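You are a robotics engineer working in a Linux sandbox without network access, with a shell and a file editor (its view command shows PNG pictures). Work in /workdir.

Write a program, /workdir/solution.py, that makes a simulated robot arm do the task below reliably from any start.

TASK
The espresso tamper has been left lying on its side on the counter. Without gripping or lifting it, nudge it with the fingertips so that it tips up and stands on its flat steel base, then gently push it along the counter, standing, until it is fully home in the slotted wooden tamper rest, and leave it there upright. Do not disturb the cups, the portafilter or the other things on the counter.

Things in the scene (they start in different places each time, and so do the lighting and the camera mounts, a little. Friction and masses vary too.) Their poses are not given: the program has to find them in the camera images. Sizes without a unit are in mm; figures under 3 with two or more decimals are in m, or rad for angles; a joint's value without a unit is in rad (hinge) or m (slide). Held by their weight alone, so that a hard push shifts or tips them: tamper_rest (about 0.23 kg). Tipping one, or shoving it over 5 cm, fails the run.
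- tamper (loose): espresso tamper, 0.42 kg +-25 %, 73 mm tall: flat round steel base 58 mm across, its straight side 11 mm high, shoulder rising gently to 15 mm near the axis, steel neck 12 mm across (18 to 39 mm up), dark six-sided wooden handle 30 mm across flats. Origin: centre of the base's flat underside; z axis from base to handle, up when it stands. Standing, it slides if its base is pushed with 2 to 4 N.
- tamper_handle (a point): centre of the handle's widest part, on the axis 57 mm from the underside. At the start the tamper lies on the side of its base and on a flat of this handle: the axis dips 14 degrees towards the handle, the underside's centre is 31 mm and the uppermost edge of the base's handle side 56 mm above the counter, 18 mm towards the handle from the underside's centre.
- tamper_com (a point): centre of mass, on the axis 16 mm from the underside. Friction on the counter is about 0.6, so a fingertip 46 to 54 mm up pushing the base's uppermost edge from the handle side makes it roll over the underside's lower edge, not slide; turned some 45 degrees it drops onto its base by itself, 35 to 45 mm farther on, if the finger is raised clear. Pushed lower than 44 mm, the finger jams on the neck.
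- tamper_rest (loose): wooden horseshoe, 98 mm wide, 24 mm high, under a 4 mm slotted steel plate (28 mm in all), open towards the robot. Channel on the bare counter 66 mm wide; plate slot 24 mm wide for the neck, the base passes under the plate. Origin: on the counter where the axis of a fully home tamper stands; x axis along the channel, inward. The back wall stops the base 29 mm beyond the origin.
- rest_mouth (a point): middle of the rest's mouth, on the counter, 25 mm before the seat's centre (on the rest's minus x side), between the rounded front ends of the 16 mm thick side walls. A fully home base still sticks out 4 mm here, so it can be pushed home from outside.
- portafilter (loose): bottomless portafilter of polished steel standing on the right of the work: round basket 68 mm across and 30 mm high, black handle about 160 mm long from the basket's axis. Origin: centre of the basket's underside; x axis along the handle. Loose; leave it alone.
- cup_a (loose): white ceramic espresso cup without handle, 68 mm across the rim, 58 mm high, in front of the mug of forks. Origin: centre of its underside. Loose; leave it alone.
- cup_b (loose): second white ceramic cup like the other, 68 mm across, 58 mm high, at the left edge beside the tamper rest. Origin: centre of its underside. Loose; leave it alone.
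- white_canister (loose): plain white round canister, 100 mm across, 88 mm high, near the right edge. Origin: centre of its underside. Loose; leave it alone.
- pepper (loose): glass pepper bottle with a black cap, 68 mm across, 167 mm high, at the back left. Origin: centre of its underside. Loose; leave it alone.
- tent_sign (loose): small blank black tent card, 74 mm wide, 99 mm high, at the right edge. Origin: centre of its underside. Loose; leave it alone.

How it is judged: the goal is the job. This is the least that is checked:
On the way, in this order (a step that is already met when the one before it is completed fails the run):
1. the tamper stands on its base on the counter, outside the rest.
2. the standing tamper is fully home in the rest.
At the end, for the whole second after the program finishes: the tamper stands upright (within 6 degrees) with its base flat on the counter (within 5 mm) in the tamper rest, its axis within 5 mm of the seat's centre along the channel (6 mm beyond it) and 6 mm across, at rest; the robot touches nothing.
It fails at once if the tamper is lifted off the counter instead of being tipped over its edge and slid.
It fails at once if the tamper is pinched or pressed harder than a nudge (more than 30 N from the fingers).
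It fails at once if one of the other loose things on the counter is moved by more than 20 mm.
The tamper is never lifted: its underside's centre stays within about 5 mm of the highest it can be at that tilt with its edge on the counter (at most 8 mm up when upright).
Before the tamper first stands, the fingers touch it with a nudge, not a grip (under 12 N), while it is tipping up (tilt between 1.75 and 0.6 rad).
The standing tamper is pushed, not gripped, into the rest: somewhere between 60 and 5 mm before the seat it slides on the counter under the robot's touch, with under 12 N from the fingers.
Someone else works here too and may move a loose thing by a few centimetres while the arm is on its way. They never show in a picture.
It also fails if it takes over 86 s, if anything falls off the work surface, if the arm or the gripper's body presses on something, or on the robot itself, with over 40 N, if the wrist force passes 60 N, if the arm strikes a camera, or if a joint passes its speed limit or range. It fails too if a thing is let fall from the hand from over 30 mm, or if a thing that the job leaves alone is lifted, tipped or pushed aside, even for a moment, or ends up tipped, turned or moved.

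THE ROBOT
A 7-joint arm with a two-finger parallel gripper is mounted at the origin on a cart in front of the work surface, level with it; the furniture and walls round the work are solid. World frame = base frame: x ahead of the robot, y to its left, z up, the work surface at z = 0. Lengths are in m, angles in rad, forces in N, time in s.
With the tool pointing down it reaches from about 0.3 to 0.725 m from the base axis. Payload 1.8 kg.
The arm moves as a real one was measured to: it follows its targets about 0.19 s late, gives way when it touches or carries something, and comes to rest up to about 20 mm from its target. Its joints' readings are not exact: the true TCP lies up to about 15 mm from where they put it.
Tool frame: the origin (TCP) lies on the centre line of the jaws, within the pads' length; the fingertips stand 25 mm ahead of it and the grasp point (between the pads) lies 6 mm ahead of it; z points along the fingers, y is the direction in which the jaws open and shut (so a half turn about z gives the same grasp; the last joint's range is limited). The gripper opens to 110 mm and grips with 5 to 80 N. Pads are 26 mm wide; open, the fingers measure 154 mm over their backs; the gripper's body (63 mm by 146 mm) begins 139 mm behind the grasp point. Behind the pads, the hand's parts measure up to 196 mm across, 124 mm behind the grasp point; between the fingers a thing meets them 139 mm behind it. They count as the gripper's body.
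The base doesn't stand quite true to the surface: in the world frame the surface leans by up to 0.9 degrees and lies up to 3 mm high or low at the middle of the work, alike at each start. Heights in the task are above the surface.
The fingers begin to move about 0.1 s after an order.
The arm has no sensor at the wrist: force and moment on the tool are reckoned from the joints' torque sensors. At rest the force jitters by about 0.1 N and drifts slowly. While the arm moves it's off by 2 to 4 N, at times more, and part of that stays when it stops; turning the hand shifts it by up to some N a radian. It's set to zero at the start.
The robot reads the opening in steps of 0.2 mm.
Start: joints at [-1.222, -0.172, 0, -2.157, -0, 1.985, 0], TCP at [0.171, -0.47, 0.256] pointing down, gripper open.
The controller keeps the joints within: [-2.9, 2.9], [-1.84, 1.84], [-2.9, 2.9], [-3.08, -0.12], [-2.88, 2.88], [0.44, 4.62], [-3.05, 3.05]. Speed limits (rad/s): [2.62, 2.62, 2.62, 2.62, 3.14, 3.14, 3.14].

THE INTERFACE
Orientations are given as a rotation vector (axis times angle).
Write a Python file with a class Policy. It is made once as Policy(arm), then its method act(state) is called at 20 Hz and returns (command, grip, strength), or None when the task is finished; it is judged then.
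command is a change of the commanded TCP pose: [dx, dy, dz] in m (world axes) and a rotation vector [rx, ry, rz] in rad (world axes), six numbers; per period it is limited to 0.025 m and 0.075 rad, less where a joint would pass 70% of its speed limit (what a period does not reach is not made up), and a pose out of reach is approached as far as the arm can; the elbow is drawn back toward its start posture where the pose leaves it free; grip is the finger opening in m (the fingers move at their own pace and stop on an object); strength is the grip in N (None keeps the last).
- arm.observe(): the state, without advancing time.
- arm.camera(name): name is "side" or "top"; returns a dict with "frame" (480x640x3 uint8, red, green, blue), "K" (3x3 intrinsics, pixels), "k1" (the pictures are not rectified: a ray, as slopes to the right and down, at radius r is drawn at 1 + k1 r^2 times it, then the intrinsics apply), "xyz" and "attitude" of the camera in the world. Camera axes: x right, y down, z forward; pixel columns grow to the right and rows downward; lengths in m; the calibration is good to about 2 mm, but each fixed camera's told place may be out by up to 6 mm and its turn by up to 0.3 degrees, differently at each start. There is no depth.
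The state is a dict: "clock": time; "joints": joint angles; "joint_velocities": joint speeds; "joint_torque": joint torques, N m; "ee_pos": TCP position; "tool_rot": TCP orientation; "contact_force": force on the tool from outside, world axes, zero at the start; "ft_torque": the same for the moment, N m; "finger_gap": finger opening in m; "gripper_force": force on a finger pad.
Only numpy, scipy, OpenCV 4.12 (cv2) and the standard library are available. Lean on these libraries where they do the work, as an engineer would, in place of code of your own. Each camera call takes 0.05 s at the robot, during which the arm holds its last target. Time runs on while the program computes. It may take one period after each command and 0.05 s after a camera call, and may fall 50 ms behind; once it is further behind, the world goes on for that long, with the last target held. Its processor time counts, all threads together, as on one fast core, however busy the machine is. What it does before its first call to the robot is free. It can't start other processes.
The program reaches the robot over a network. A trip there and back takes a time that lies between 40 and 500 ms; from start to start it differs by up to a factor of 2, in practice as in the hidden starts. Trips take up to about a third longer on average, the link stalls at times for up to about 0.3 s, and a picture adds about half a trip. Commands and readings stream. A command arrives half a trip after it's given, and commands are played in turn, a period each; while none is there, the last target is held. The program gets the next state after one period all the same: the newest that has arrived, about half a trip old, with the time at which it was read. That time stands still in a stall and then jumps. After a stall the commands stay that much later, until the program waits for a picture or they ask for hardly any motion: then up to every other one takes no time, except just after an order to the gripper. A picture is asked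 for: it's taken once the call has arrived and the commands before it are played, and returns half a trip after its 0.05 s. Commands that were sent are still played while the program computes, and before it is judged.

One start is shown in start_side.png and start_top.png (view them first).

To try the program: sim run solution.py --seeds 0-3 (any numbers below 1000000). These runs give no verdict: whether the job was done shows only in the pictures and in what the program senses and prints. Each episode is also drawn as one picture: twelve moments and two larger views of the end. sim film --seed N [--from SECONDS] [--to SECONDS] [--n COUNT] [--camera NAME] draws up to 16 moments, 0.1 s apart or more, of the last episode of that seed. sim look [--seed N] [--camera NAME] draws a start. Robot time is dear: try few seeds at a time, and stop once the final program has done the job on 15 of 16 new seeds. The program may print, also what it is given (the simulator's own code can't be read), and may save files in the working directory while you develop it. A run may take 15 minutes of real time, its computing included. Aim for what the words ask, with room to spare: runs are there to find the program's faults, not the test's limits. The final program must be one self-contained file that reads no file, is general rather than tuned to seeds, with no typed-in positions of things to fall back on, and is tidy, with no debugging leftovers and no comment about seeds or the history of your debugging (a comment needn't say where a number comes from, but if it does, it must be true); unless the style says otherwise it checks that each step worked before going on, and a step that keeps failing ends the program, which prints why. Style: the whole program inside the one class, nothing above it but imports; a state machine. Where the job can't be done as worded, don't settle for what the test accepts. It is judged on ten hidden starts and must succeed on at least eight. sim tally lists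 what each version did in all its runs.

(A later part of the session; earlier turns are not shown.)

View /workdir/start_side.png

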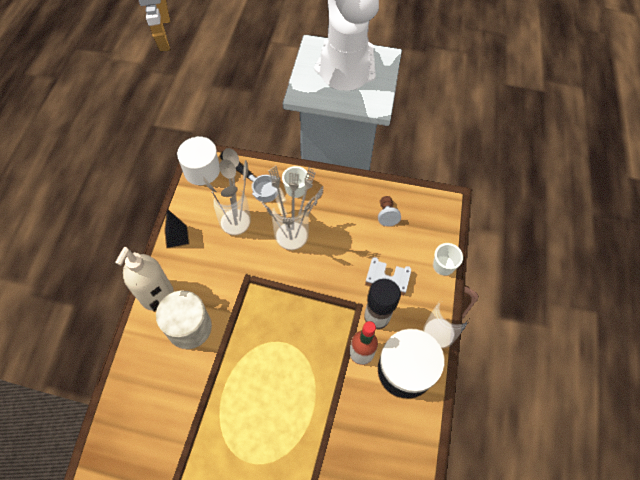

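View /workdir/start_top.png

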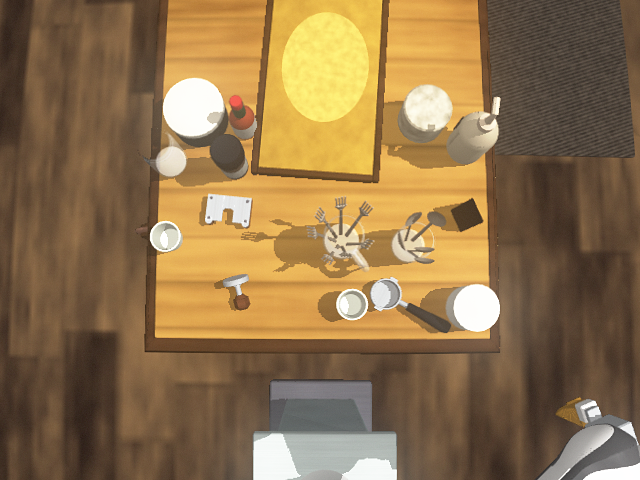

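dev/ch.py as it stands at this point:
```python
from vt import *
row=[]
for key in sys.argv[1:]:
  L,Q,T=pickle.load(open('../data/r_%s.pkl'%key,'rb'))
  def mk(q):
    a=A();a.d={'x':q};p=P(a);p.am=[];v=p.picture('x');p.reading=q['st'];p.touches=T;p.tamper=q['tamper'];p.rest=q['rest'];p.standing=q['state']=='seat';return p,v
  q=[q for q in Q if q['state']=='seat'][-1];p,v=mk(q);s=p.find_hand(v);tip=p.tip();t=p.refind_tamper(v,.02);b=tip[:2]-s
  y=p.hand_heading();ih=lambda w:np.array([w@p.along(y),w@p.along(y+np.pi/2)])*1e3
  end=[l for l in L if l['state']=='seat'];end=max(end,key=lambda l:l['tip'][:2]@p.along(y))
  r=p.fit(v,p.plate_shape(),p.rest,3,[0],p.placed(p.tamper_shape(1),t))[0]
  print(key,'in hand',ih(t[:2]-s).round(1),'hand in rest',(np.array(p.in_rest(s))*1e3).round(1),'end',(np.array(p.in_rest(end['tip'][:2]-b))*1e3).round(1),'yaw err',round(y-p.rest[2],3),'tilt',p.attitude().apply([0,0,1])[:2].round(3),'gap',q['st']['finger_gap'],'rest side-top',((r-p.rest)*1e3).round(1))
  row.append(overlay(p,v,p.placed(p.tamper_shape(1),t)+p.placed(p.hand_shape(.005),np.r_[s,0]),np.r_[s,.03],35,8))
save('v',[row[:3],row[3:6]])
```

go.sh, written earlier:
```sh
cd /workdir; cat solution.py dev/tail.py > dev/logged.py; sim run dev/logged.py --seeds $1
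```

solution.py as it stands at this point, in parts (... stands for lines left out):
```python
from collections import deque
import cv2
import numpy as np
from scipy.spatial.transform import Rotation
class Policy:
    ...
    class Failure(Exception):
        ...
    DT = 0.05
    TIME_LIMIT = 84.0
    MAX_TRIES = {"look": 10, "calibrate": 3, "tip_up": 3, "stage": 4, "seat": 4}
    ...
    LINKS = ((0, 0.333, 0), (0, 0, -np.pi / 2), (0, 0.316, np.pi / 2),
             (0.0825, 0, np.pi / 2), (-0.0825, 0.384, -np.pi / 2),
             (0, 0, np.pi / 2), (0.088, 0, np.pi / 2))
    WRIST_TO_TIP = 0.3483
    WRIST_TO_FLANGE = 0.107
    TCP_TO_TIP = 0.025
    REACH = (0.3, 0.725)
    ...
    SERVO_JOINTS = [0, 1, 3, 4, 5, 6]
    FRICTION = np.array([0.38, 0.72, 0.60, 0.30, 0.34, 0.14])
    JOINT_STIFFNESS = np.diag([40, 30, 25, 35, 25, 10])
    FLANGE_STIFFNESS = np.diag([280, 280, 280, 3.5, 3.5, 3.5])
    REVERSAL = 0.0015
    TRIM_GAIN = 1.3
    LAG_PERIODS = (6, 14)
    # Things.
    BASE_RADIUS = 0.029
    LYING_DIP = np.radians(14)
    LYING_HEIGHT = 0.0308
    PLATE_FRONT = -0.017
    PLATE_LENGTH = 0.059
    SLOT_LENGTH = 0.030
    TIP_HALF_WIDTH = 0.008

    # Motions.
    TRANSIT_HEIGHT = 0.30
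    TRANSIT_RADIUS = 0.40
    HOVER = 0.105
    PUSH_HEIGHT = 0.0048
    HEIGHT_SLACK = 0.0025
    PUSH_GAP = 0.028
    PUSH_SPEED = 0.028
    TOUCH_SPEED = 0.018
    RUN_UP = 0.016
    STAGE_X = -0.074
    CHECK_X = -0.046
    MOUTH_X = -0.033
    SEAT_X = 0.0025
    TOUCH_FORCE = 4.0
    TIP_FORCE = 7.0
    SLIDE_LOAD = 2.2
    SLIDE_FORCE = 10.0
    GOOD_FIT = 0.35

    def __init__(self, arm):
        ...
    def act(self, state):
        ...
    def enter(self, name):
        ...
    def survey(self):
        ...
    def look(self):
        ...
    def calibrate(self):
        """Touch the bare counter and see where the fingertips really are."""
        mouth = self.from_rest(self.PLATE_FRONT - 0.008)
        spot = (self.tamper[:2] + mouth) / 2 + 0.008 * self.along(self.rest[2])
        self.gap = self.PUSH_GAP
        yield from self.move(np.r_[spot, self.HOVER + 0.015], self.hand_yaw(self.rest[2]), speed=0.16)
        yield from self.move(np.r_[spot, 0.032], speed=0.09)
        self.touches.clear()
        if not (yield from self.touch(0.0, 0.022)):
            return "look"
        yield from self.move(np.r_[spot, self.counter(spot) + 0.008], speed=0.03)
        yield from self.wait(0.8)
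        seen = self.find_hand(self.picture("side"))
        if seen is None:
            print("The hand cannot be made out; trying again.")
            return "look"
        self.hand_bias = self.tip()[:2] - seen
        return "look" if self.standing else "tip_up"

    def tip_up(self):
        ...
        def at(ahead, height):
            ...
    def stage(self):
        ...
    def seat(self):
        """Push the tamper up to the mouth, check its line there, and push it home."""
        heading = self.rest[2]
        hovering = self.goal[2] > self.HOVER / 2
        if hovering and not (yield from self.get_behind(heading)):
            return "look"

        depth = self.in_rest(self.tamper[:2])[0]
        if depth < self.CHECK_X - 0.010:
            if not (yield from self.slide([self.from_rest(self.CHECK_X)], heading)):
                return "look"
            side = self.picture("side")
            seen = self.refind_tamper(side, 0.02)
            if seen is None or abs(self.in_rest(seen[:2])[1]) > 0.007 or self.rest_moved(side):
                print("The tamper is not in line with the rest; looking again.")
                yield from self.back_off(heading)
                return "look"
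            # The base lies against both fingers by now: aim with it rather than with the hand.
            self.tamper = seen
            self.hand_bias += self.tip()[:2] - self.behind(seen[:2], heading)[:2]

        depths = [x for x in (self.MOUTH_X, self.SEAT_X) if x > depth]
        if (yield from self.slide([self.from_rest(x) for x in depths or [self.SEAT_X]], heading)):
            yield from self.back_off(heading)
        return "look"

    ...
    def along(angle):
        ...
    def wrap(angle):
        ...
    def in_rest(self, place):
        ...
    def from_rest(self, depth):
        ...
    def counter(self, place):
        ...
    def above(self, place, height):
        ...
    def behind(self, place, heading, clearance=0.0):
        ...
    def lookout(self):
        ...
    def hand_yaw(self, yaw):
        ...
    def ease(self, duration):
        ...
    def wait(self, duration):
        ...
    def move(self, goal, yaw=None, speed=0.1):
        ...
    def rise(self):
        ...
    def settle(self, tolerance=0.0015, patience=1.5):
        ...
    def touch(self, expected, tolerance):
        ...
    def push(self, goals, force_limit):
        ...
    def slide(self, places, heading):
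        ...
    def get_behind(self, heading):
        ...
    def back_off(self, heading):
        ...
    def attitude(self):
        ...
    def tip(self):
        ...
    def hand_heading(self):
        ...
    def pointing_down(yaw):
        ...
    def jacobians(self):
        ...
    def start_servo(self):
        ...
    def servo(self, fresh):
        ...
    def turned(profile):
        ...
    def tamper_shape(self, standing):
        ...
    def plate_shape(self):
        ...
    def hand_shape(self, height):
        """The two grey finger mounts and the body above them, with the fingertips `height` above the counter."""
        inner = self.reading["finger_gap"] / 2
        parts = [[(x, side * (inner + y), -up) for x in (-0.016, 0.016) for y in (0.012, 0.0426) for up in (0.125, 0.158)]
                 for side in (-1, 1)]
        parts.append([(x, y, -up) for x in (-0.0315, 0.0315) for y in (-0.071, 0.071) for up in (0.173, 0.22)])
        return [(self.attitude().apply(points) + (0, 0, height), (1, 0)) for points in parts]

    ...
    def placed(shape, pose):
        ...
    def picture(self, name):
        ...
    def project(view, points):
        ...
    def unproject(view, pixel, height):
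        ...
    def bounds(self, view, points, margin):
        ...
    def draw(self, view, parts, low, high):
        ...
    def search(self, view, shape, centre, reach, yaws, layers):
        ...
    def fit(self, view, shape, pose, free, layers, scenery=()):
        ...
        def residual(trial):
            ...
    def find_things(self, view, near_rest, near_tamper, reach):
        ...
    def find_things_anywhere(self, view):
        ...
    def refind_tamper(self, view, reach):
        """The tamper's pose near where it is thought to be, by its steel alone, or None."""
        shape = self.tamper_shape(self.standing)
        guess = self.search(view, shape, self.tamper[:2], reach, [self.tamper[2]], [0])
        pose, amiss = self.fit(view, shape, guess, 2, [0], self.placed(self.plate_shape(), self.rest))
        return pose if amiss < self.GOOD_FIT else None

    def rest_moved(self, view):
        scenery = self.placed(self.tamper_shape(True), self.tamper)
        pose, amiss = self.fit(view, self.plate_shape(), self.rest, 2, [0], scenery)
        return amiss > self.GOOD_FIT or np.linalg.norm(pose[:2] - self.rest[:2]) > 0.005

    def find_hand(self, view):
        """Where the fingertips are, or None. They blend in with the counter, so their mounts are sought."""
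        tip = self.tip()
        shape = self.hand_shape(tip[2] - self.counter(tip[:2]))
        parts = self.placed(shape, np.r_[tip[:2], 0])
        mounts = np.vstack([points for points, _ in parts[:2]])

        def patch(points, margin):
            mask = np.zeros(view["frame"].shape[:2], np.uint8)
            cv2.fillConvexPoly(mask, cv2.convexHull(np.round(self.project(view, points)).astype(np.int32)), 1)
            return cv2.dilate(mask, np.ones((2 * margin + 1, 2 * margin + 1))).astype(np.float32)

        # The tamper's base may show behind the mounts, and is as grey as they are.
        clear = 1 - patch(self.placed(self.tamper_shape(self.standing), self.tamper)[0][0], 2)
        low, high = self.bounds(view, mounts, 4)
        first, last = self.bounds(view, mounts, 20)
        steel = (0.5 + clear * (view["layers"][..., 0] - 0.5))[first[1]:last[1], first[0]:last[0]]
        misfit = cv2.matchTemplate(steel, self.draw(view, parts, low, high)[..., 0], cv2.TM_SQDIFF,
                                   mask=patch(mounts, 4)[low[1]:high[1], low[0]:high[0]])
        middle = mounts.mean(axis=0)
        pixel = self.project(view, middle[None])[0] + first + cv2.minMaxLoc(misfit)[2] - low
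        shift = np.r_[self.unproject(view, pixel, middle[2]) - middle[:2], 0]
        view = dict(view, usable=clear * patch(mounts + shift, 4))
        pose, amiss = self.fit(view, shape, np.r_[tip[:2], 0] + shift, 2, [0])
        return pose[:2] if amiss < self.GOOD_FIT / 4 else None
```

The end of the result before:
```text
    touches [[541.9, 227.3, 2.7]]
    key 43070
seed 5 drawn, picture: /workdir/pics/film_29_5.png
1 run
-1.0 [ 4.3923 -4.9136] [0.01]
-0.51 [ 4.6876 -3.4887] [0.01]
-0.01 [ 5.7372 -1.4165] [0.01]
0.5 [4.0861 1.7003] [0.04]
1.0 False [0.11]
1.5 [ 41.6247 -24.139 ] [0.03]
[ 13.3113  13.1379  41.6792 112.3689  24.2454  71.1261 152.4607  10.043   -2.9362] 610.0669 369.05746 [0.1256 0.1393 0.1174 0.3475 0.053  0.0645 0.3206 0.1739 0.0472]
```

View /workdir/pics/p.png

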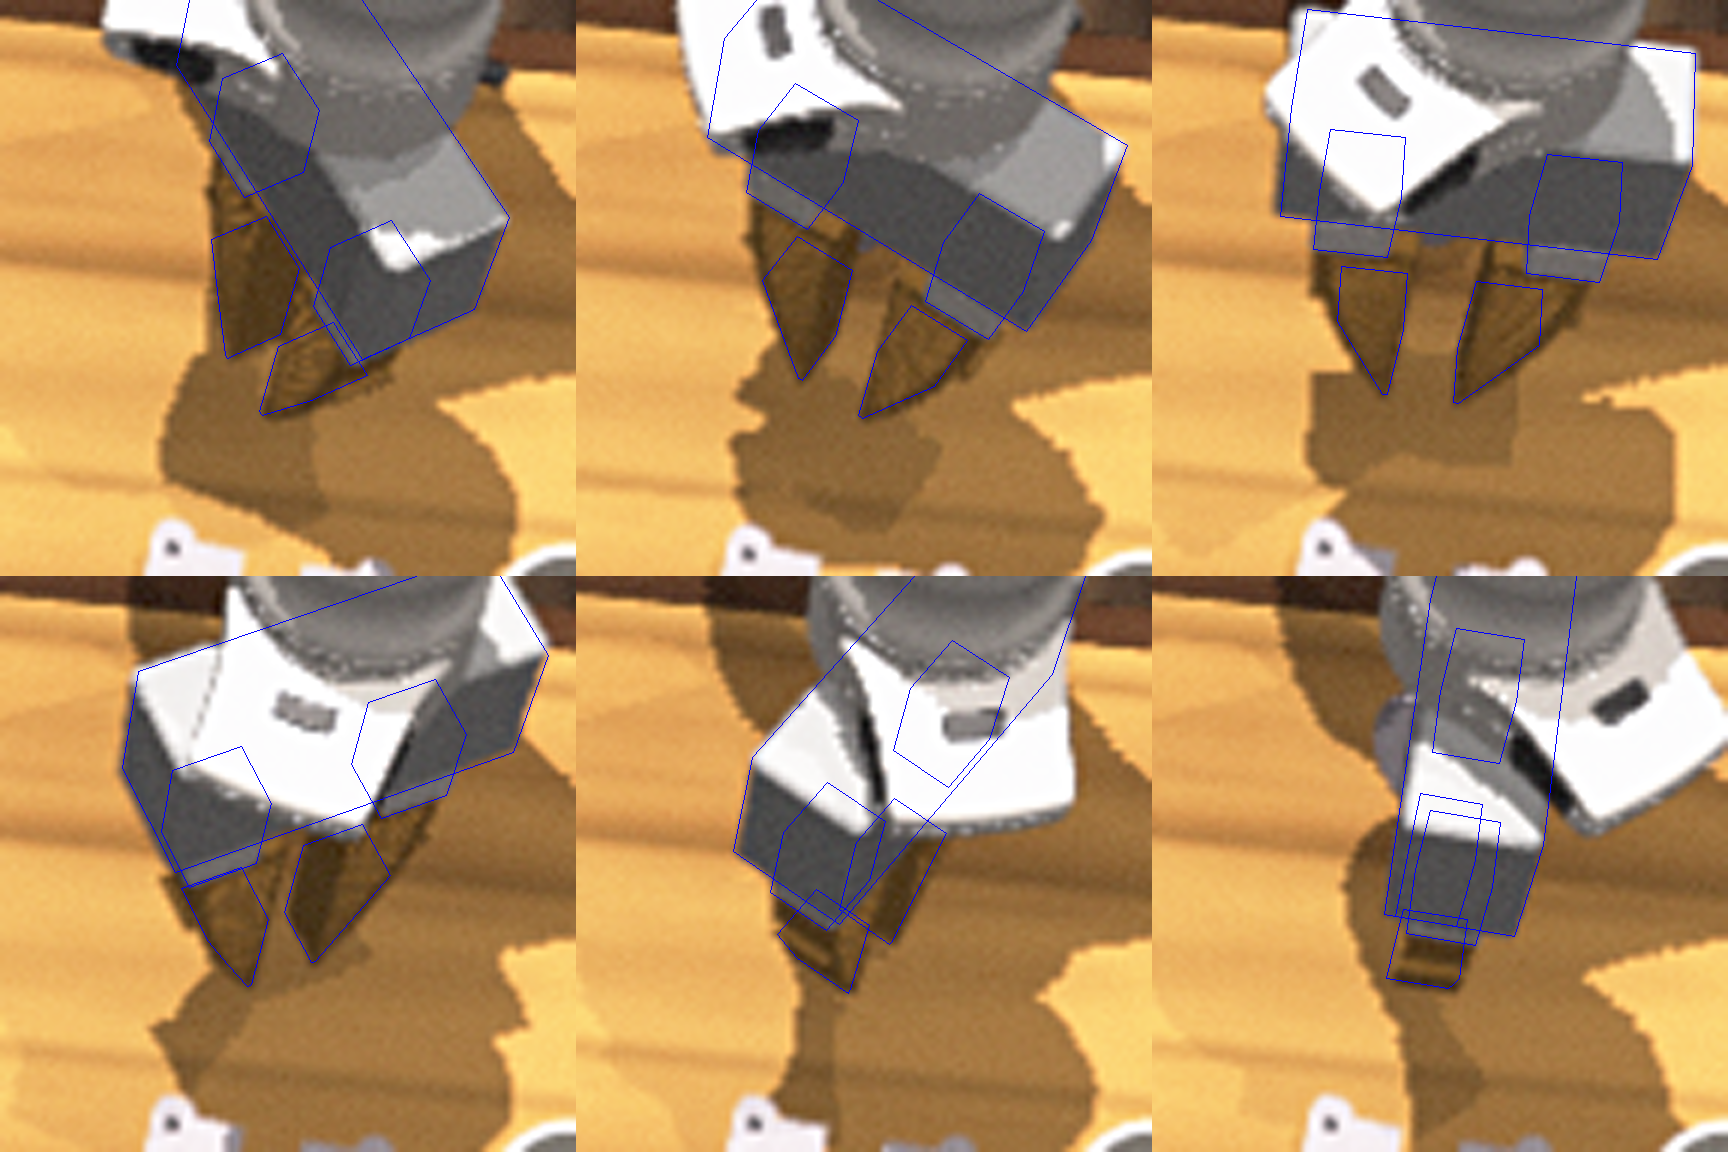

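```bash
cd /workdir; python3 - <<'E'
s=open('solution.py').read()
def rep(a,b):
    global s
    assert s.count(a)==1,a
    s=s.replace(a,b)
rep("TIP_HALF_WIDTH = 0.008","TIP_HALF_WIDTH = 0.013")
rep('''        parts = [[(x, side * (inner + y), -up) for x in (-0.016, 0.016) for y in (0.012, 0.0426) for up in (0.125, 0.158)]
                 for side in (-1, 1)]''','''        parts = [[(x, side * (inner + y), -up)
                  for x in (-0.0133, 0.0133) for y in (0.0131, 0.0417) for up in (0.1124, 0.158)] for side in (-1, 1)]''')
rep("for x in (-0.0315, 0.0315) for y in (-0.071, 0.071) for up in (0.173, 0.22)","for x in (-0.0242, 0.0242) for y in (-0.071, 0.071) for up in (0.1525, 0.22)")
rep("self.hand_yaw(self.rest[2]), speed=0.16","self.hand_yaw(0.0), speed=0.16")
rep("STAGE_X = -0.074","STAGE_X = -0.072")
open('solution.py','w').write(s)
E
cd dev; python3 ch.py 43848 42961 42832 44329 43176 43527;python3 ch.py 45643 45556 45563 45423 44035 45443
```

```text
43848 in hand [37.2  0.1] hand in rest [-81.    0.6] end [-36.2   0.5] yaw err -0.011 tilt [-0.001  0.003] gap 0.02808 rest side-top [  0.6  -0.7 -10.3]
42961 in hand [38.  -0.8] hand in rest [-82.    2.9] end [-35.8   1.7] yaw err 0.003 tilt [ 0.    -0.001] gap 0.02808 rest side-top [ 1.6 -0.2  3.8]
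42832 in hand [36.7  1.7] hand in rest [-81.8   3.9] end [-34.8  -2.3] yaw err 0.003 tilt [ 0.002 -0.002] gap 0.02808 rest side-top [2.2 0.7 6.4]
44329 in hand [36.9  1.7] hand in rest [-84.9   2.1] end [-35.1  -2.2] yaw err -0.002 tilt [-0.001  0.002] gap 0.02808 rest side-top [ 1.7 -0.1  7.2]
43176 in hand [37.3  1.3] hand in rest [-83.2   1.3] end [-35.5  -2.8] yaw err 0.003 tilt [ 0.002 -0.001] gap 0.02808 rest side-top [ 1.   0.3 11.4]
43527 in hand [39.6 -3.4] hand in rest [-81.6   3.6] end [-37.7   3.6] yaw err 0.01 tilt [0.001 0.001] gap 0.027924 rest side-top [ 0.6  1.  22.3]
45643 in hand [36.7 -0. ] hand in rest [-96.1   1. ] end [-35.8   2.8] yaw err 0.003 tilt [-0.001 -0.004] gap 0.02808 rest side-top [3.  0.4 9.6]
45556 in hand [39.4 -2.5] hand in rest [-94.    2.3] end [-35.9   0.9] yaw err -0.0 tilt [0.002 0.005] gap 0.027924 rest side-top [ 0.6 -0.5 12.9]
45563 in hand [38.1 -0.5] hand in rest [-97.3   2.4] end [-37.7   1.1] yaw err 0.001 tilt [-0.     0.003] gap 0.024024 rest side-top [  1.1  -0.5 -11.1]
45423 in hand [39.2  0.1] hand in rest [-101.8    1.3] end [-32.3  -0.7] yaw err -0.001 tilt [-0.001  0.005] gap 0.024024 rest side-top [ 2.  -0.2  5. ]
44035 in hand [38.9  0.6] hand in rest [-104.3   -0.1] end [-30.6  -1.3] yaw err -0.005 tilt [-0.002  0.006] gap 0.024024 rest side-top [0.9 0.2 1.1]
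45443 in hand [37.8  0.6] hand in rest [-103.6   -5.4] end [-37.5  -0.1] yaw err 0.006 tilt [-0.001 -0.006] gap 0.024024 rest side-top [ 2.6  0.2 -0.3]
```

```bash
cd /workdir; python3 - <<'E'
s=open('solution.py').read()
def rep(a,b):
    global s
    assert s.count(a)==1,a
    s=s.replace(a,b)
def cut(a,b,new):
    global s
    i=s.index(a);j=s.index(b,i) if b else len(s);s=s[:i]+new+s[j:]
cut('''            side = self.picture("side")
            seen = self.refind_tamper(side, 0.02)''','\n        depths =','''            if not self.in_line(self.picture("side")):
                print("The tamper is not in line with the rest; looking again.")
                yield from self.back_off(heading)
                return "look"
''')
cut("    def rest_moved","    def find_hand",'''    def in_line(self, view):
        """Whether the rest is where it was and the tamper on its centre line; refreshes both poses."""
        tamper = self.refind_tamper(view, 0.02)
        if tamper is None:
            return False
        rest, amiss = self.fit(view, self.plate_shape(), self.rest, 2, [0], self.placed(self.tamper_shape(True), tamper))
        if amiss > self.GOOD_FIT or np.linalg.norm(rest[:2] - self.rest[:2]) > 0.006:
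            return False
        self.tamper, self.rest = tamper, rest
        return abs(self.in_rest(tamper[:2])[1]) < 0.007

''')
rep("SEAT_X = 0.0025","SEAT_X = 0.002")
open('solution.py','w').write(s)
E
cat solution.py; bash dev/go.sh 8,9,12,13 | grep -v -- '-> '
```

```text
from collections import deque

import cv2
import numpy as np
from scipy.spatial.transform import Rotation


class Policy:
    """Tips the tamper onto its base and slides it into its rest.

    A state machine: each state is a generator that yields once per control
    period and returns the name of the next state.

        survey -> look -> calibrate -> tip_up -> look -> stage -> seat -> look -> done

    `look` checks what the last step achieved and chooses what comes next.
    Poses are (x, y, yaw) on the counter as the side camera sees them; adding
    `hand_bias` turns a place into the arm's own reading of it. Heights are
    above the counter, which is found by touch.
    """

    class Failure(Exception):
        """A step cannot be done; the message says why."""

    DT = 0.05
    TIME_LIMIT = 84.0
    MAX_TRIES = {"look": 10, "calibrate": 3, "tip_up": 3, "stage": 4, "seat": 4}

    # Arm: modified Denavit-Hartenberg rows (a, d, alpha) and the hand's length.
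    LINKS = ((0, 0.333, 0), (0, 0, -np.pi / 2), (0, 0.316, np.pi / 2),
             (0.0825, 0, np.pi / 2), (-0.0825, 0.384, -np.pi / 2),
             (0, 0, np.pi / 2), (0.088, 0, np.pi / 2))
    WRIST_TO_TIP = 0.3483
    WRIST_TO_FLANGE = 0.107
    TCP_TO_TIP = 0.025
    REACH = (0.3, 0.725)
    # Servo: the third joint is left to the controller's elbow rule. The others are
    # modelled with dry friction, held by springs at the joints and at the flange.
    SERVO_JOINTS = [0, 1, 3, 4, 5, 6]
    FRICTION = np.array([0.38, 0.72, 0.60, 0.30, 0.34, 0.14])
    JOINT_STIFFNESS = np.diag([40, 30, 25, 35, 25, 10])
    FLANGE_STIFFNESS = np.diag([280, 280, 280, 3.5, 3.5, 3.5])
    REVERSAL = 0.0015
    TRIM_GAIN = 1.3
    LAG_PERIODS = (6, 14)

    # Things.
    BASE_RADIUS = 0.029
    LYING_DIP = np.radians(14)
    LYING_HEIGHT = 0.0308
    PLATE_FRONT = -0.017
    PLATE_LENGTH = 0.059
    SLOT_LENGTH = 0.030
    TIP_HALF_WIDTH = 0.013

    # Motions.
    TRANSIT_HEIGHT = 0.30
    TRANSIT_RADIUS = 0.40
    HOVER = 0.105
    PUSH_HEIGHT = 0.0048
    HEIGHT_SLACK = 0.0025
    PUSH_GAP = 0.028
    PUSH_SPEED = 0.028
    TOUCH_SPEED = 0.018
    RUN_UP = 0.016
    STAGE_X = -0.072
    CHECK_X = -0.046
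    MOUTH_X = -0.033
    SEAT_X = 0.002
    TOUCH_FORCE = 4.0
    TIP_FORCE = 7.0
    SLIDE_LOAD = 2.2
    SLIDE_FORCE = 10.0
    GOOD_FIT = 0.35

    def __init__(self, arm):
        self.arm = arm
        self.state = "survey"
        self.steps = self.survey()
        self.tries = dict.fromkeys(self.MAX_TRIES, 0)
        self.reading = None
        self.gap = self.PUSH_GAP

        self.tamper = self.rest = None
        self.standing = False
        self.camera_shift = np.zeros(3)
        self.hand_bias = None
        self.touches = []
        self.berth = 1.0

        self.goal = self.yaw = self.sent = None
        self.trail = deque(maxlen=self.LAG_PERIODS[1])
        self.trim = np.zeros(6)
        self.lean = np.zeros(6)
        self.load = np.zeros(2)
        self.eased_load = np.zeros(2)
        self.feeling = False

    def act(self, state):
        fresh = self.reading is None or state["clock"] > self.reading["clock"]
        self.reading = state
        if self.goal is None:
            self.start_servo()
        try:
            if state["clock"] > self.TIME_LIMIT:
                raise self.Failure("out of time")
            while self.state != "done":
                try:
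                    next(self.steps)
                    return self.servo(fresh), self.gap, 10.0
                except StopIteration as end:
                    self.enter(end.value)
        except self.Failure as why:
            print(f"Giving up in state '{self.state}': {why}")
        return None

    def enter(self, name):
        if name in self.tries:
            self.tries[name] += 1
            if self.tries[name] > self.MAX_TRIES[name]:
                raise self.Failure(f"'{name}' was tried {self.MAX_TRIES[name]} times without success")
        self.state = name
        if name != "done":
            self.steps = getattr(self, name)()

    # ------------------------------------------------------------------ states

    def survey(self):
        """Find the work from the start pose and swing over to it, above the clutter."""
        for _ in range(3):
            found = self.find_things_anywhere(self.picture("top"))
            if found:
                break
        else:
            raise self.Failure("cannot find the tamper and its rest")
        self.rest, self.tamper, self.standing = found

        ends = np.array([self.goal[:2], self.lookout()])
        radii, bearings = np.hypot(*ends.T), np.arctan2(ends[:, 1], ends[:, 0])
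        height, turn = self.goal[2], self.yaw - bearings[0]
        for u in self.ease(3.0):
            bearing = np.interp(u, (0, 1), bearings)
            radius = np.interp(u, (0, 0.25, 0.75, 1), (radii[0], *[self.TRANSIT_RADIUS] * 2, radii[1]))
            z = np.interp(u, (0, 0.25, 0.8, 1), (height, *[self.TRANSIT_HEIGHT] * 2, 0.22))
            self.goal = np.r_[radius * self.along(bearing), z]
            self.yaw = bearing + turn
            yield
        return "look"

    def look(self):
        """Step out of both cameras' way, see how things lie and choose the next step."""
        yield from self.rise()
        yield from self.move(np.r_[self.lookout(), self.HOVER + 0.025], speed=0.16)
        yield from self.wait(0.3)
        top, side = self.picture("top"), self.picture("side")
        found = self.find_things(top, self.rest[:2], self.tamper[:2], 0.09) or self.find_things_anywhere(top)
        if not found:
            print("The top camera does not show the tamper and its rest; stepping farther back.")
            self.berth += 0.2
            return "look"
        rest, tamper, standing = found
        self.rest, self.tamper, self.standing = rest, tamper, standing

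        depth, across = self.in_rest(tamper[:2])
        if standing and depth > -0.003 and abs(across) < 0.0055:
            print(f"The tamper stands in its rest, {depth * 1e3:+.1f} mm along "
                  f"and {across * 1e3:+.1f} mm across from the seat's centre.")
            return "done"

        # The cameras disagree by some millimetres: carry the poses over to the side camera.
        if depth < self.MOUTH_X or not standing:
            seen = self.refind_tamper(side, 0.025)
            if seen is None:
                print("The side camera does not show the tamper; stepping farther back.")
                self.berth += 0.2
                return "look"
            self.camera_shift = np.r_[seen[:2] - tamper[:2], 0]
        self.rest, self.tamper = rest + self.camera_shift, tamper + self.camera_shift

        if self.hand_bias is None:
            return "calibrate"
        if not standing:
            return "tip_up"
        return "seat" if depth > self.STAGE_X and abs(across) < 0.006 else "stage"

    def calibrate(self):
        """Touch the bare counter and see where the fingertips really are."""
        mouth = self.from_rest(self.PLATE_FRONT - 0.008)
        spot = (self.tamper[:2] + mouth) / 2 + 0.008 * self.along(self.rest[2])
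        self.gap = self.PUSH_GAP
        yield from self.move(np.r_[spot, self.HOVER + 0.015], self.hand_yaw(0.0), speed=0.16)
        yield from self.move(np.r_[spot, 0.032], speed=0.09)
        self.touches.clear()
        if not (yield from self.touch(0.0, 0.022)):
            return "look"
        yield from self.move(np.r_[spot, self.counter(spot) + 0.008], speed=0.03)
        yield from self.wait(0.8)
        seen = self.find_hand(self.picture("side"))
        if seen is None:
            print("The hand cannot be made out; trying again.")
            return "look"
        self.hand_bias = self.tip()[:2] - seen
        return "look" if self.standing else "tip_up"

    def tip_up(self):
        """Roll the tamper over its edge with the shut fingertips, then rise clear of the handle."""
        def at(ahead, height):
            return self.above(self.tamper[:2] + ahead * self.along(self.tamper[2]), height)

        self.gap = 0.0
        yield from self.rise()
        yaw = self.hand_yaw(self.tamper[2] + np.pi / 2)
        yield from self.move(at(-0.055, self.HOVER), yaw, speed=0.14)
        yield from self.wait(0.3)
        seen = self.refind_tamper(self.picture("side"), 0.05)
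        if seen is None or np.linalg.norm(seen[:2] - self.tamper[:2]) > 0.008:
            print("The tamper is no longer where it lay; looking again.")
            return "look"

        yield from self.move(at(-0.052, 0.049), speed=0.07)
        yield from self.settle()
        if (yield from self.push([at(-0.024, 0.049), at(0.004, 0.052), at(0.032, 0.051)], self.TIP_FORCE)):
            yield from self.move(at(0.052, self.HOVER), speed=0.06)
        else:
            print("The tamper resists being tipped; backing off.")
            yield from self.move(at(-0.03, 0.075), speed=0.06)
        self.tamper[:2] += 0.035 * self.along(self.tamper[2])
        return "look"

    def stage(self):
        """Slide the standing tamper to the channel's centre line, short of the mouth."""
        depth, across = self.in_rest(self.tamper[:2])
        target = self.from_rest(max(depth + 0.005 + 0.15 * abs(across), self.STAGE_X))
        way = target - self.tamper[:2]
        heading = np.arctan2(way[1], way[0])
        if not ((yield from self.get_behind(heading)) and (yield from self.slide([target], heading))):
            return "look"

        # Swing round the base, clear of it, until the hand faces the channel.
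        clearance = self.RUN_UP / 2
        yield from self.move(self.behind(target, heading, clearance), speed=0.015)
        turn, yaw = self.wrap(self.rest[2] - heading), self.yaw
        for u in self.ease(0.3 + abs(turn) / 0.55):
            self.goal = self.behind(target, heading + u * turn, clearance)
            self.yaw = yaw + u * turn
            yield
        yield from self.settle()
        return "seat"

    def seat(self):
        """Push the tamper up to the mouth, check its line there, and push it home."""
        heading = self.rest[2]
        hovering = self.goal[2] > self.HOVER / 2
        if hovering and not (yield from self.get_behind(heading)):
            return "look"

        depth = self.in_rest(self.tamper[:2])[0]
        if depth < self.CHECK_X - 0.010:
            if not (yield from self.slide([self.from_rest(self.CHECK_X)], heading)):
                return "look"
            if not self.in_line(self.picture("side")):
                print("The tamper is not in line with the rest; looking again.")
                yield from self.back_off(heading)
                return "look"

        depths = [x for x in (self.MOUTH_X, self.SEAT_X) if x > depth]
        if (yield from self.slide([self.from_rest(x) for x in depths or [self.SEAT_X]], heading)):
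            yield from self.back_off(heading)
        return "look"

    # ---------------------------------------------------------------- geometry

    @staticmethod
    def along(angle):
        return np.array([np.cos(angle), np.sin(angle)])

    @staticmethod
    def wrap(angle):
        return (angle + np.pi) % (2 * np.pi) - np.pi

    def in_rest(self, place):
        """A place as (along, across) the channel from the seat's centre."""
        way = place - self.rest[:2]
        return way @ self.along(self.rest[2]), way @ self.along(self.rest[2] + np.pi / 2)

    def from_rest(self, depth):
        return self.rest[:2] + depth * self.along(self.rest[2])

    def counter(self, place):
        """The counter's height as the arm reads it: a nearly level plane through the touches."""
        touches = np.array(self.touches)
        mean = touches.mean(axis=0)
        spread = touches - mean
        slope = np.linalg.solve(spread[:, :2].T @ spread[:, :2] + 0.03 ** 2 * np.eye(2),
                                spread[:, :2].T @ spread[:, 2])
        return mean[2] + slope @ (place - mean[:2])

    def above(self, place, height):
        place = place + self.hand_bias
        return np.r_[place, self.counter(place) + height]

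    def behind(self, place, heading, clearance=0.0):
        """The fingertip goal at which both parted fingers meet a base standing at `place`."""
        reach = self.TIP_HALF_WIDTH + np.sqrt(self.BASE_RADIUS ** 2 - (self.PUSH_GAP / 2) ** 2)
        return self.above(place - (reach + clearance) * self.along(heading), self.PUSH_HEIGHT)

    def lookout(self):
        """A place beside the tamper from which the arm hides nothing."""
        return self.tamper[:2] + min(self.berth, 1.6) * np.array([-0.09, np.copysign(0.11, self.tamper[1])])

    def hand_yaw(self, yaw):
        """Of `yaw` and its half turn, the nearer one that the last joint can reach."""
        bearing = np.arctan2(self.goal[1], self.goal[0])
        options = bearing + self.wrap(yaw - bearing + np.array([0, np.pi]))
        return min(options, key=lambda a: abs(a - self.yaw) + 10 * (abs(a - bearing) > 2.1))

    # ----------------------------------------------------------------- motions

    def ease(self, duration):
        u = np.linspace(0, 1, max(int(np.ceil(duration / self.DT)), 1) + 1)[1:]
        return u * u * (3 - 2 * u)

    def wait(self, duration):
        for _ in range(round(duration / self.DT)):
            yield

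    def move(self, goal, yaw=None, speed=0.1):
        """A free, eased move."""
        self.load = np.zeros(2)
        start, yaw_start = self.goal, self.yaw
        turn = 0.0 if yaw is None else yaw - yaw_start
        for u in self.ease(max(np.linalg.norm(goal - start) / speed, abs(turn) / 0.85, 0.2)):
            self.goal, self.yaw = start + u * (goal - start), yaw_start + u * turn
            yield

    def rise(self):
        height = self.HOVER + (self.counter(self.goal[:2]) if self.touches else 0)
        if self.goal[2] < height - 0.005:
            yield from self.move(np.r_[self.goal[:2], height], speed=0.12)

    def settle(self, tolerance=0.0015, patience=1.5):
        yield from self.wait(0.4)
        for _ in self.wait(patience):
            miss = self.tip() - self.goal
            if np.linalg.norm(miss[:2]) < tolerance and abs(miss[2]) < (self.HEIGHT_SLACK if self.load.any() else tolerance):
                return
            yield

    def touch(self, expected, tolerance):
        """Lower the fingertips until they are stopped; False unless that is at the expected height."""
        forces, heights, clock = [], [], None
        self.feeling = True
        while self.goal[2] > expected - tolerance - 0.015:
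            self.goal = self.goal - (0, 0, self.TOUCH_SPEED * self.DT)
            yield
            if self.reading["clock"] == clock:
                continue
            clock = self.reading["clock"]
            forces.append(self.reading["contact_force"][2])
            heights.append(self.tip()[2])
            if (len(forces) > 8 and abs(heights[-1] - heights[-3]) < 0.0006
                    and min(forces[-2:]) - np.percentile(forces, 30) > self.TOUCH_FORCE):
< truncated lines 363-484 >
...       stiffness = self.JOINT_STIFFNESS + flange.T @ self.FLANGE_STIFFNESS @ flange
        self.eased_load += 0.3 * (self.load - self.eased_load)
        torque = self.lean * self.FRICTION + self.eased_load @ jacobian[:2]
        offset = jacobian @ (self.trim + np.linalg.solve(stiffness, torque))
        attitude = Rotation.from_rotvec(offset[3:]) * self.pointing_down(self.yaw)
        tcp = self.goal + offset[:3] - attitude.apply((0, 0, self.TCP_TO_TIP))
        shift, turn = tcp - self.sent[0], (attitude * self.sent[1].inv()).as_rotvec()
        shift /= max(1, np.linalg.norm(shift) / 0.024)
        turn /= max(1, np.linalg.norm(turn) / 0.074)
        self.sent = self.sent[0] + shift, Rotation.from_rotvec(turn) * self.sent[1]
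        return np.r_[shift, turn]

    # ------------------------------------------------------------------ shapes
    # A shape is a list of convex parts (corner points, colour), drawn from the lowest up.
    # A colour has one value for each layer of the picture that it is matched to.

    @staticmethod
    def turned(profile):
        """Corner points of a solid of revolution given as (height, radius) pairs."""
        angles = np.linspace(0, 2 * np.pi, 24, endpoint=False)
        return np.array([(r * np.cos(a), r * np.sin(a), z) for z, r in profile for a in angles])

    def tamper_shape(self, standing):
        """Standing, or lying with x pointing from the handle to the base."""
        parts = [(self.turned(((0, self.BASE_RADIUS), (0.011, self.BASE_RADIUS), (0.015, 0.008))), (1, 0)),
                 (self.turned(((0.015, 0.006), (0.039, 0.006))), (1, 0)),
                 (self.turned(((0.039, 0.009), (0.050, 0.0155), (0.064, 0.0155), (0.073, 0.010))), (0, 1))]
        if standing:
            return parts
        lay = Rotation.from_euler("y", -np.pi / 2 - self.LYING_DIP)
        return [(lay.apply(points) + (0, 0, self.LYING_HEIGHT), colour) for points, colour in parts]

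    def plate_shape(self):
        front, back = self.PLATE_FRONT, self.PLATE_FRONT + self.PLATE_LENGTH
        parts = [[(x, y, z) for x in (front + self.SLOT_LENGTH, back) for y in (-0.013, 0.013) for z in (0.024, 0.028)]]
        for side in (-1, 1):
            parts.append([(x, side * y, z) for x in (front, back) for y in (0.012, 0.049) for z in (0.024, 0.028)])
            parts.append(self.turned(((0.024, 0.008), (0.028, 0.008))) + (front, side * 0.041, 0))
        return [(np.array(points), (1, 0)) for points in parts]

    def hand_shape(self, height):
        """The two grey finger mounts and the body above them, with the fingertips `height` above the counter."""
        inner = self.reading["finger_gap"] / 2
        parts = [[(x, side * (inner + y), -up)
                  for x in (-0.0133, 0.0133) for y in (0.0131, 0.0417) for up in (0.1124, 0.158)] for side in (-1, 1)]
        parts.append([(x, y, -up) for x in (-0.0242, 0.0242) for y in (-0.071, 0.071) for up in (0.1525, 0.22)])
        return [(self.attitude().apply(points) + (0, 0, height), (1, 0)) for points in parts]

    @staticmethod
    def placed(shape, pose):
        turn = Rotation.from_euler("z", pose[2]).as_matrix()
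        return [(points @ turn.T + (pose[0], pose[1], 0), colour) for points, colour in shape]

    # ------------------------------------------------------------------ vision

    def picture(self, name):
        """A camera's view, with layers for steel and dark wood made of colour ratios, which shadows hardly change."""
        view = dict(self.arm.camera(name))
        self.reading = self.arm.observe()
        red, green, blue = cv2.split(view["frame"].astype(np.float32) + 1)
        view["axes"] = Rotation.from_rotvec(view["attitude"]).as_matrix()
        greenness, blueness = green / red, blue / red
        view["blueness"] = blueness
        steel = np.clip((blueness - 0.54) / 0.30, 0, 1)
        # Blends of counter and steel lie on a line in the two ratios; dark wood is redder than that.
        counter = (red > 120) & (blueness < 0.52)
        counter_green, counter_blue = np.median(greenness[counter]), np.median(blueness[counter])
        blend = counter_green + (blueness - counter_blue) * (1 - counter_green) / (1.02 - counter_blue)
        wood = np.clip((blend - greenness - 0.035) / 0.08, 0, 1) * (1 - steel)
        black = ((cv2.blur(red, (3, 3)) < 90) & (greenness > counter_green) & (blueness > 0.6)).astype(np.uint8)
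        black = cv2.dilate(cv2.morphologyEx(black, cv2.MORPH_OPEN, np.ones((3, 3))), np.ones((5, 5)))
        view["layers"] = np.dstack([steel, wood])
        view["usable"] = 1 - black.astype(np.float32)
        return view

    @staticmethod
    def project(view, points):
        rays = (points - view["xyz"]) @ view["axes"]
        slopes = rays[:, :2] / rays[:, 2:]
        slopes *= 1 + view["k1"] * (slopes ** 2).sum(axis=1, keepdims=True)
        intrinsics = np.asarray(view["K"])
        return slopes * intrinsics.diagonal()[:2] + intrinsics[:2, 2]

    @staticmethod
    def unproject(view, pixel, height):
        slopes = cv2.undistortPoints(np.array([[pixel]], float), np.asarray(view["K"], float),
                                     np.array([view["k1"], 0, 0, 0])).ravel()
        ray = view["axes"] @ np.r_[slopes, 1]
        return (view["xyz"] + ray * (height - view["xyz"][2]) / ray[2])[:2]

    def bounds(self, view, points, margin):
        pixels = self.project(view, points)
        size = view["frame"].shape[1::-1]
        return (np.clip(pixels.min(axis=0) - margin, 0, size).astype(int),
                np.clip(pixels.max(axis=0) + margin + 1, 0, size).astype(int))

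    def draw(self, view, parts, low, high):
        """How the parts would show in the view's layers between two pixel corners."""
        fine = 5
        width, height = high - low
        canvas = np.zeros((height * fine, width * fine, view["layers"].shape[2]), np.float32)
        for points, colour in sorted(parts, key=lambda part: part[0][:, 2].max()):
            pixels = (self.project(view, points) - low + 0.5) * fine - 0.5
            cv2.fillConvexPoly(canvas, cv2.convexHull(np.round(pixels * 16).astype(np.int32)), colour, shift=4)
        small = cv2.GaussianBlur(cv2.resize(canvas, (width, height), interpolation=cv2.INTER_AREA), (3, 3), 0.5)
        return small.reshape(height, width, -1)

    def search(self, view, shape, centre, reach, yaws, layers):
        """The pose, within `reach` of `centre`, at which the shape best stands out from its surroundings."""
        height = np.vstack([points for points, _ in shape])[:, 2].mean()
        anchor = self.project(view, np.r_[centre, height][None])[0]
        corners = np.array([np.r_[centre + np.multiply(reach, (i, j)), height] for i in (-1, 1) for j in (-1, 1)])
        first, last = self.bounds(view, corners, 30)
        region = view["layers"][first[1]:last[1], first[0]:last[0]]
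        best = -np.inf, None
        for yaw in yaws:
            parts = self.placed(shape, np.r_[centre, yaw])
            low, high = self.bounds(view, np.vstack([points for points, _ in parts]), 4)
            drawn = self.draw(view, parts, low, high)
            scores = []
            for layer in layers:
                inside = drawn[..., layer]
                halo = cv2.dilate(inside, np.ones((7, 7))) - inside
                scores.append(cv2.matchTemplate(region[..., layer], inside / inside.sum() - halo / halo.sum(),
                                                cv2.TM_CCORR))
            _, score, _, corner = cv2.minMaxLoc(np.min(scores, axis=0))
            if score > best[0]:
                best = score, np.r_[self.unproject(view, first + corner + anchor - low, height), yaw]
        return best[1]

    def fit(self, view, shape, pose, free, layers, scenery=()):
        """Refine the first `free` numbers of a pose by Gauss-Newton; also returns the share of the shape that is amiss."""
        parts = self.placed(shape, pose)
        low, high = self.bounds(view, np.vstack([points for points, _ in parts]), 5)
        window = np.s_[low[1]:high[1], low[0]:high[0]]
        alone = self.draw(view, parts, low, high)[..., layers]
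        near = cv2.dilate((alone.sum(axis=2) > 0.3).astype(np.float32), np.ones((7, 7)))
        weight = (near * view["usable"][window])[..., None]
        seen = view["layers"][window][..., layers]

        def residual(trial):
            drawn = self.draw(view, [*self.placed(shape, trial), *scenery], low, high)
            return (weight * (drawn[..., layers] - seen)).ravel()

        nudges = np.diag((0.001, 0.001, 0.03))[:free]
        for _ in range(16):
            slopes = np.array([residual(pose + nudge) - residual(pose - nudge) for nudge in nudges]).T / 2
            change = np.clip(np.linalg.lstsq(slopes, -residual(pose), rcond=None)[0], -2, 2)
            pose = pose + change @ nudges
            if np.abs(change).max() < 0.1:
                break
        wrong = (residual(pose).reshape(-1, len(layers)) ** 2).sum(axis=0)
        return pose, np.mean(wrong / ((weight * alone ** 2).sum(axis=(0, 1)) + 1))

    def find_things(self, view, near_rest, near_tamper, reach):
        """The rest's pose, the tamper's pose and whether it stands, or None if either is not seen."""
        plate, lying, upright = self.plate_shape(), self.tamper_shape(False), self.tamper_shape(True)
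        guess = self.search(view, plate, near_rest, reach, np.radians(np.arange(-40, 41, 10)), [0])
        rest, _ = self.fit(view, plate, guess, 3, [0])

        scenery = self.placed(plate, rest)
        guess = self.search(view, lying, near_tamper, reach, np.radians(np.arange(-180, 180, 15)), [0, 1])
        options = [(*self.fit(view, lying, guess, 3, [0, 1], scenery), False)]
        for layers in ([0, 1], [1]):
            guess = self.search(view, upright, near_tamper, reach, [0.0], layers)
            options.append((*self.fit(view, upright, guess, 2, [0, 1], scenery), True))
        tamper, tamper_amiss, standing = min(options, key=lambda option: option[1])

        rest, rest_amiss = self.fit(view, plate, rest, 3, [0], self.placed(upright if standing else lying, tamper))
        return (rest, tamper, standing) if max(rest_amiss, tamper_amiss) < self.GOOD_FIT else None

    def find_things_anywhere(self, view):
        """The same, searching all of the counter that the arm reaches."""
        middle = np.array([np.mean(self.REACH), 0])
        return self.find_things(view, middle, middle, (np.ptp(self.REACH) / 2, 0.42))

    def refind_tamper(self, view, reach):
        """The tamper's pose near where it is thought to be, by its steel alone, or None."""
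        shape = self.tamper_shape(self.standing)
        guess = self.search(view, shape, self.tamper[:2], reach, [self.tamper[2]], [0])
        pose, amiss = self.fit(view, shape, guess, 2, [0], self.placed(self.plate_shape(), self.rest))
        return pose if amiss < self.GOOD_FIT else None

    def in_line(self, view):
        """Whether the rest is where it was and the tamper on its centre line; refreshes both poses."""
        tamper = self.refind_tamper(view, 0.02)
        if tamper is None:
            return False
        rest, amiss = self.fit(view, self.plate_shape(), self.rest, 2, [0], self.placed(self.tamper_shape(True), tamper))
        if amiss > self.GOOD_FIT or np.linalg.norm(rest[:2] - self.rest[:2]) > 0.006:
            return False
        self.tamper, self.rest = tamper, rest
        return abs(self.in_rest(tamper[:2])[1]) < 0.007

    def find_hand(self, view):
        """Where the fingertips are, or None. They blend in with the counter, so their mounts are sought."""
        tip = self.tip()
        shape = self.hand_shape(tip[2] - self.counter(tip[:2]))
        parts = self.placed(shape, np.r_[tip[:2], 0])
        mounts = np.vstack([points for points, _ in parts[:2]])

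        def patch(points, margin):
            mask = np.zeros(view["frame"].shape[:2], np.uint8)
            cv2.fillConvexPoly(mask, cv2.convexHull(np.round(self.project(view, points)).astype(np.int32)), 1)
            return cv2.dilate(mask, np.ones((2 * margin + 1, 2 * margin + 1))).astype(np.float32)

        # The tamper's base may show behind the mounts, and is as grey as they are.
        clear = 1 - patch(self.placed(self.tamper_shape(self.standing), self.tamper)[0][0], 2)
        low, high = self.bounds(view, mounts, 4)
        first, last = self.bounds(view, mounts, 20)
        steel = (0.5 + clear * (view["layers"][..., 0] - 0.5))[first[1]:last[1], first[0]:last[0]]
        misfit = cv2.matchTemplate(steel, self.draw(view, parts, low, high)[..., 0], cv2.TM_SQDIFF,
                                   mask=patch(mounts, 4)[low[1]:high[1], low[0]:high[0]])
        middle = mounts.mean(axis=0)
        pixel = self.project(view, middle[None])[0] + first + cv2.minMaxLoc(misfit)[2] - low
        shift = np.r_[self.unproject(view, pixel, middle[2]) - middle[:2], 0]
        view = dict(view, usable=clear * patch(mounts + shift, 4))
        pose, amiss = self.fit(view, shape, np.r_[tip[:2], 0] + shift, 2, [0])
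        return pose[:2] if amiss < self.GOOD_FIT / 4 else None
seed 8: ran (45.0 s, 0.42 s of it while the program computed)
  peaks (forces smoothed over 0.04 s; joint_speed as a share of its limit): {'wrist_N': 8.97, 'joint_speed': 0.37}; upsets: ['tamper was moved 16 mm at 4.2 s']
  printed:
    check [-46.1  -0.3]
    The tamper stands in its rest, +0.3 mm along and +0.9 mm across from the seat's centre.
    touches [[559.1, 234.3, 3.0], [494.3, 198.2, 2.0]]
    key 42961
seed 9: ran (45.12 s, 0.4 s of it while the program computed)
  peaks (forces smoothed over 0.04 s; joint_speed as a share of its limit): {'wrist_N': 6.29, 'joint_speed': 0.41}; upsets: ['tamper was moved 22 mm at 4.0 s']
  printed:
    check [-45.7   1.8]
    The tamper stands in its rest, +0.7 mm along and +3.9 mm across from the seat's centre.
    touches [[549.8, 231.7, 2.9], [464.4, 335.1, 3.2]]
    key 42832
seed 12: ran (48.43 s, 0.43 s of it while the program computed)
  peaks (forces smoothed over 0.04 s; joint_speed as a share of its limit): {'wrist_N': 7.62, 'joint_speed': 0.34}
  printed:
    check [-42.5   0.3]
    The tamper stands in its rest, +0.6 mm along and +2.2 mm across from the seat's centre.
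    touches [[540.0, 224.3, 2.7], [465.4, 137.6, 1.1]]
    key 43527
seed 13: ran (46.04 s, 0.44 s of it while the program computed)
  peaks (forces smoothed over 0.04 s; joint_speed as a share of its limit): {'wrist_N': 7.91, 'joint_speed': 0.28}; upsets: ['tamper was moved 32 mm at 2.9 s']
  printed:
    check [-45.6   1.9]
    The tamper stands in its rest, +0.2 mm along and +1.8 mm across from the seat's centre.
    touches [[528.3, 249.7, 2.8], [412.2, 220.1, 1.2]]
    key 45456
seed 8 drawn, picture: /workdir/pics/film_33_8.png
seed 9 drawn, picture: /workdir/pics/film_33_9.png
seed 12 drawn, picture: /workdir/pics/film_33_12.png
seed 13 drawn, picture: /workdir/pics/film_33_13.png
4 run
```

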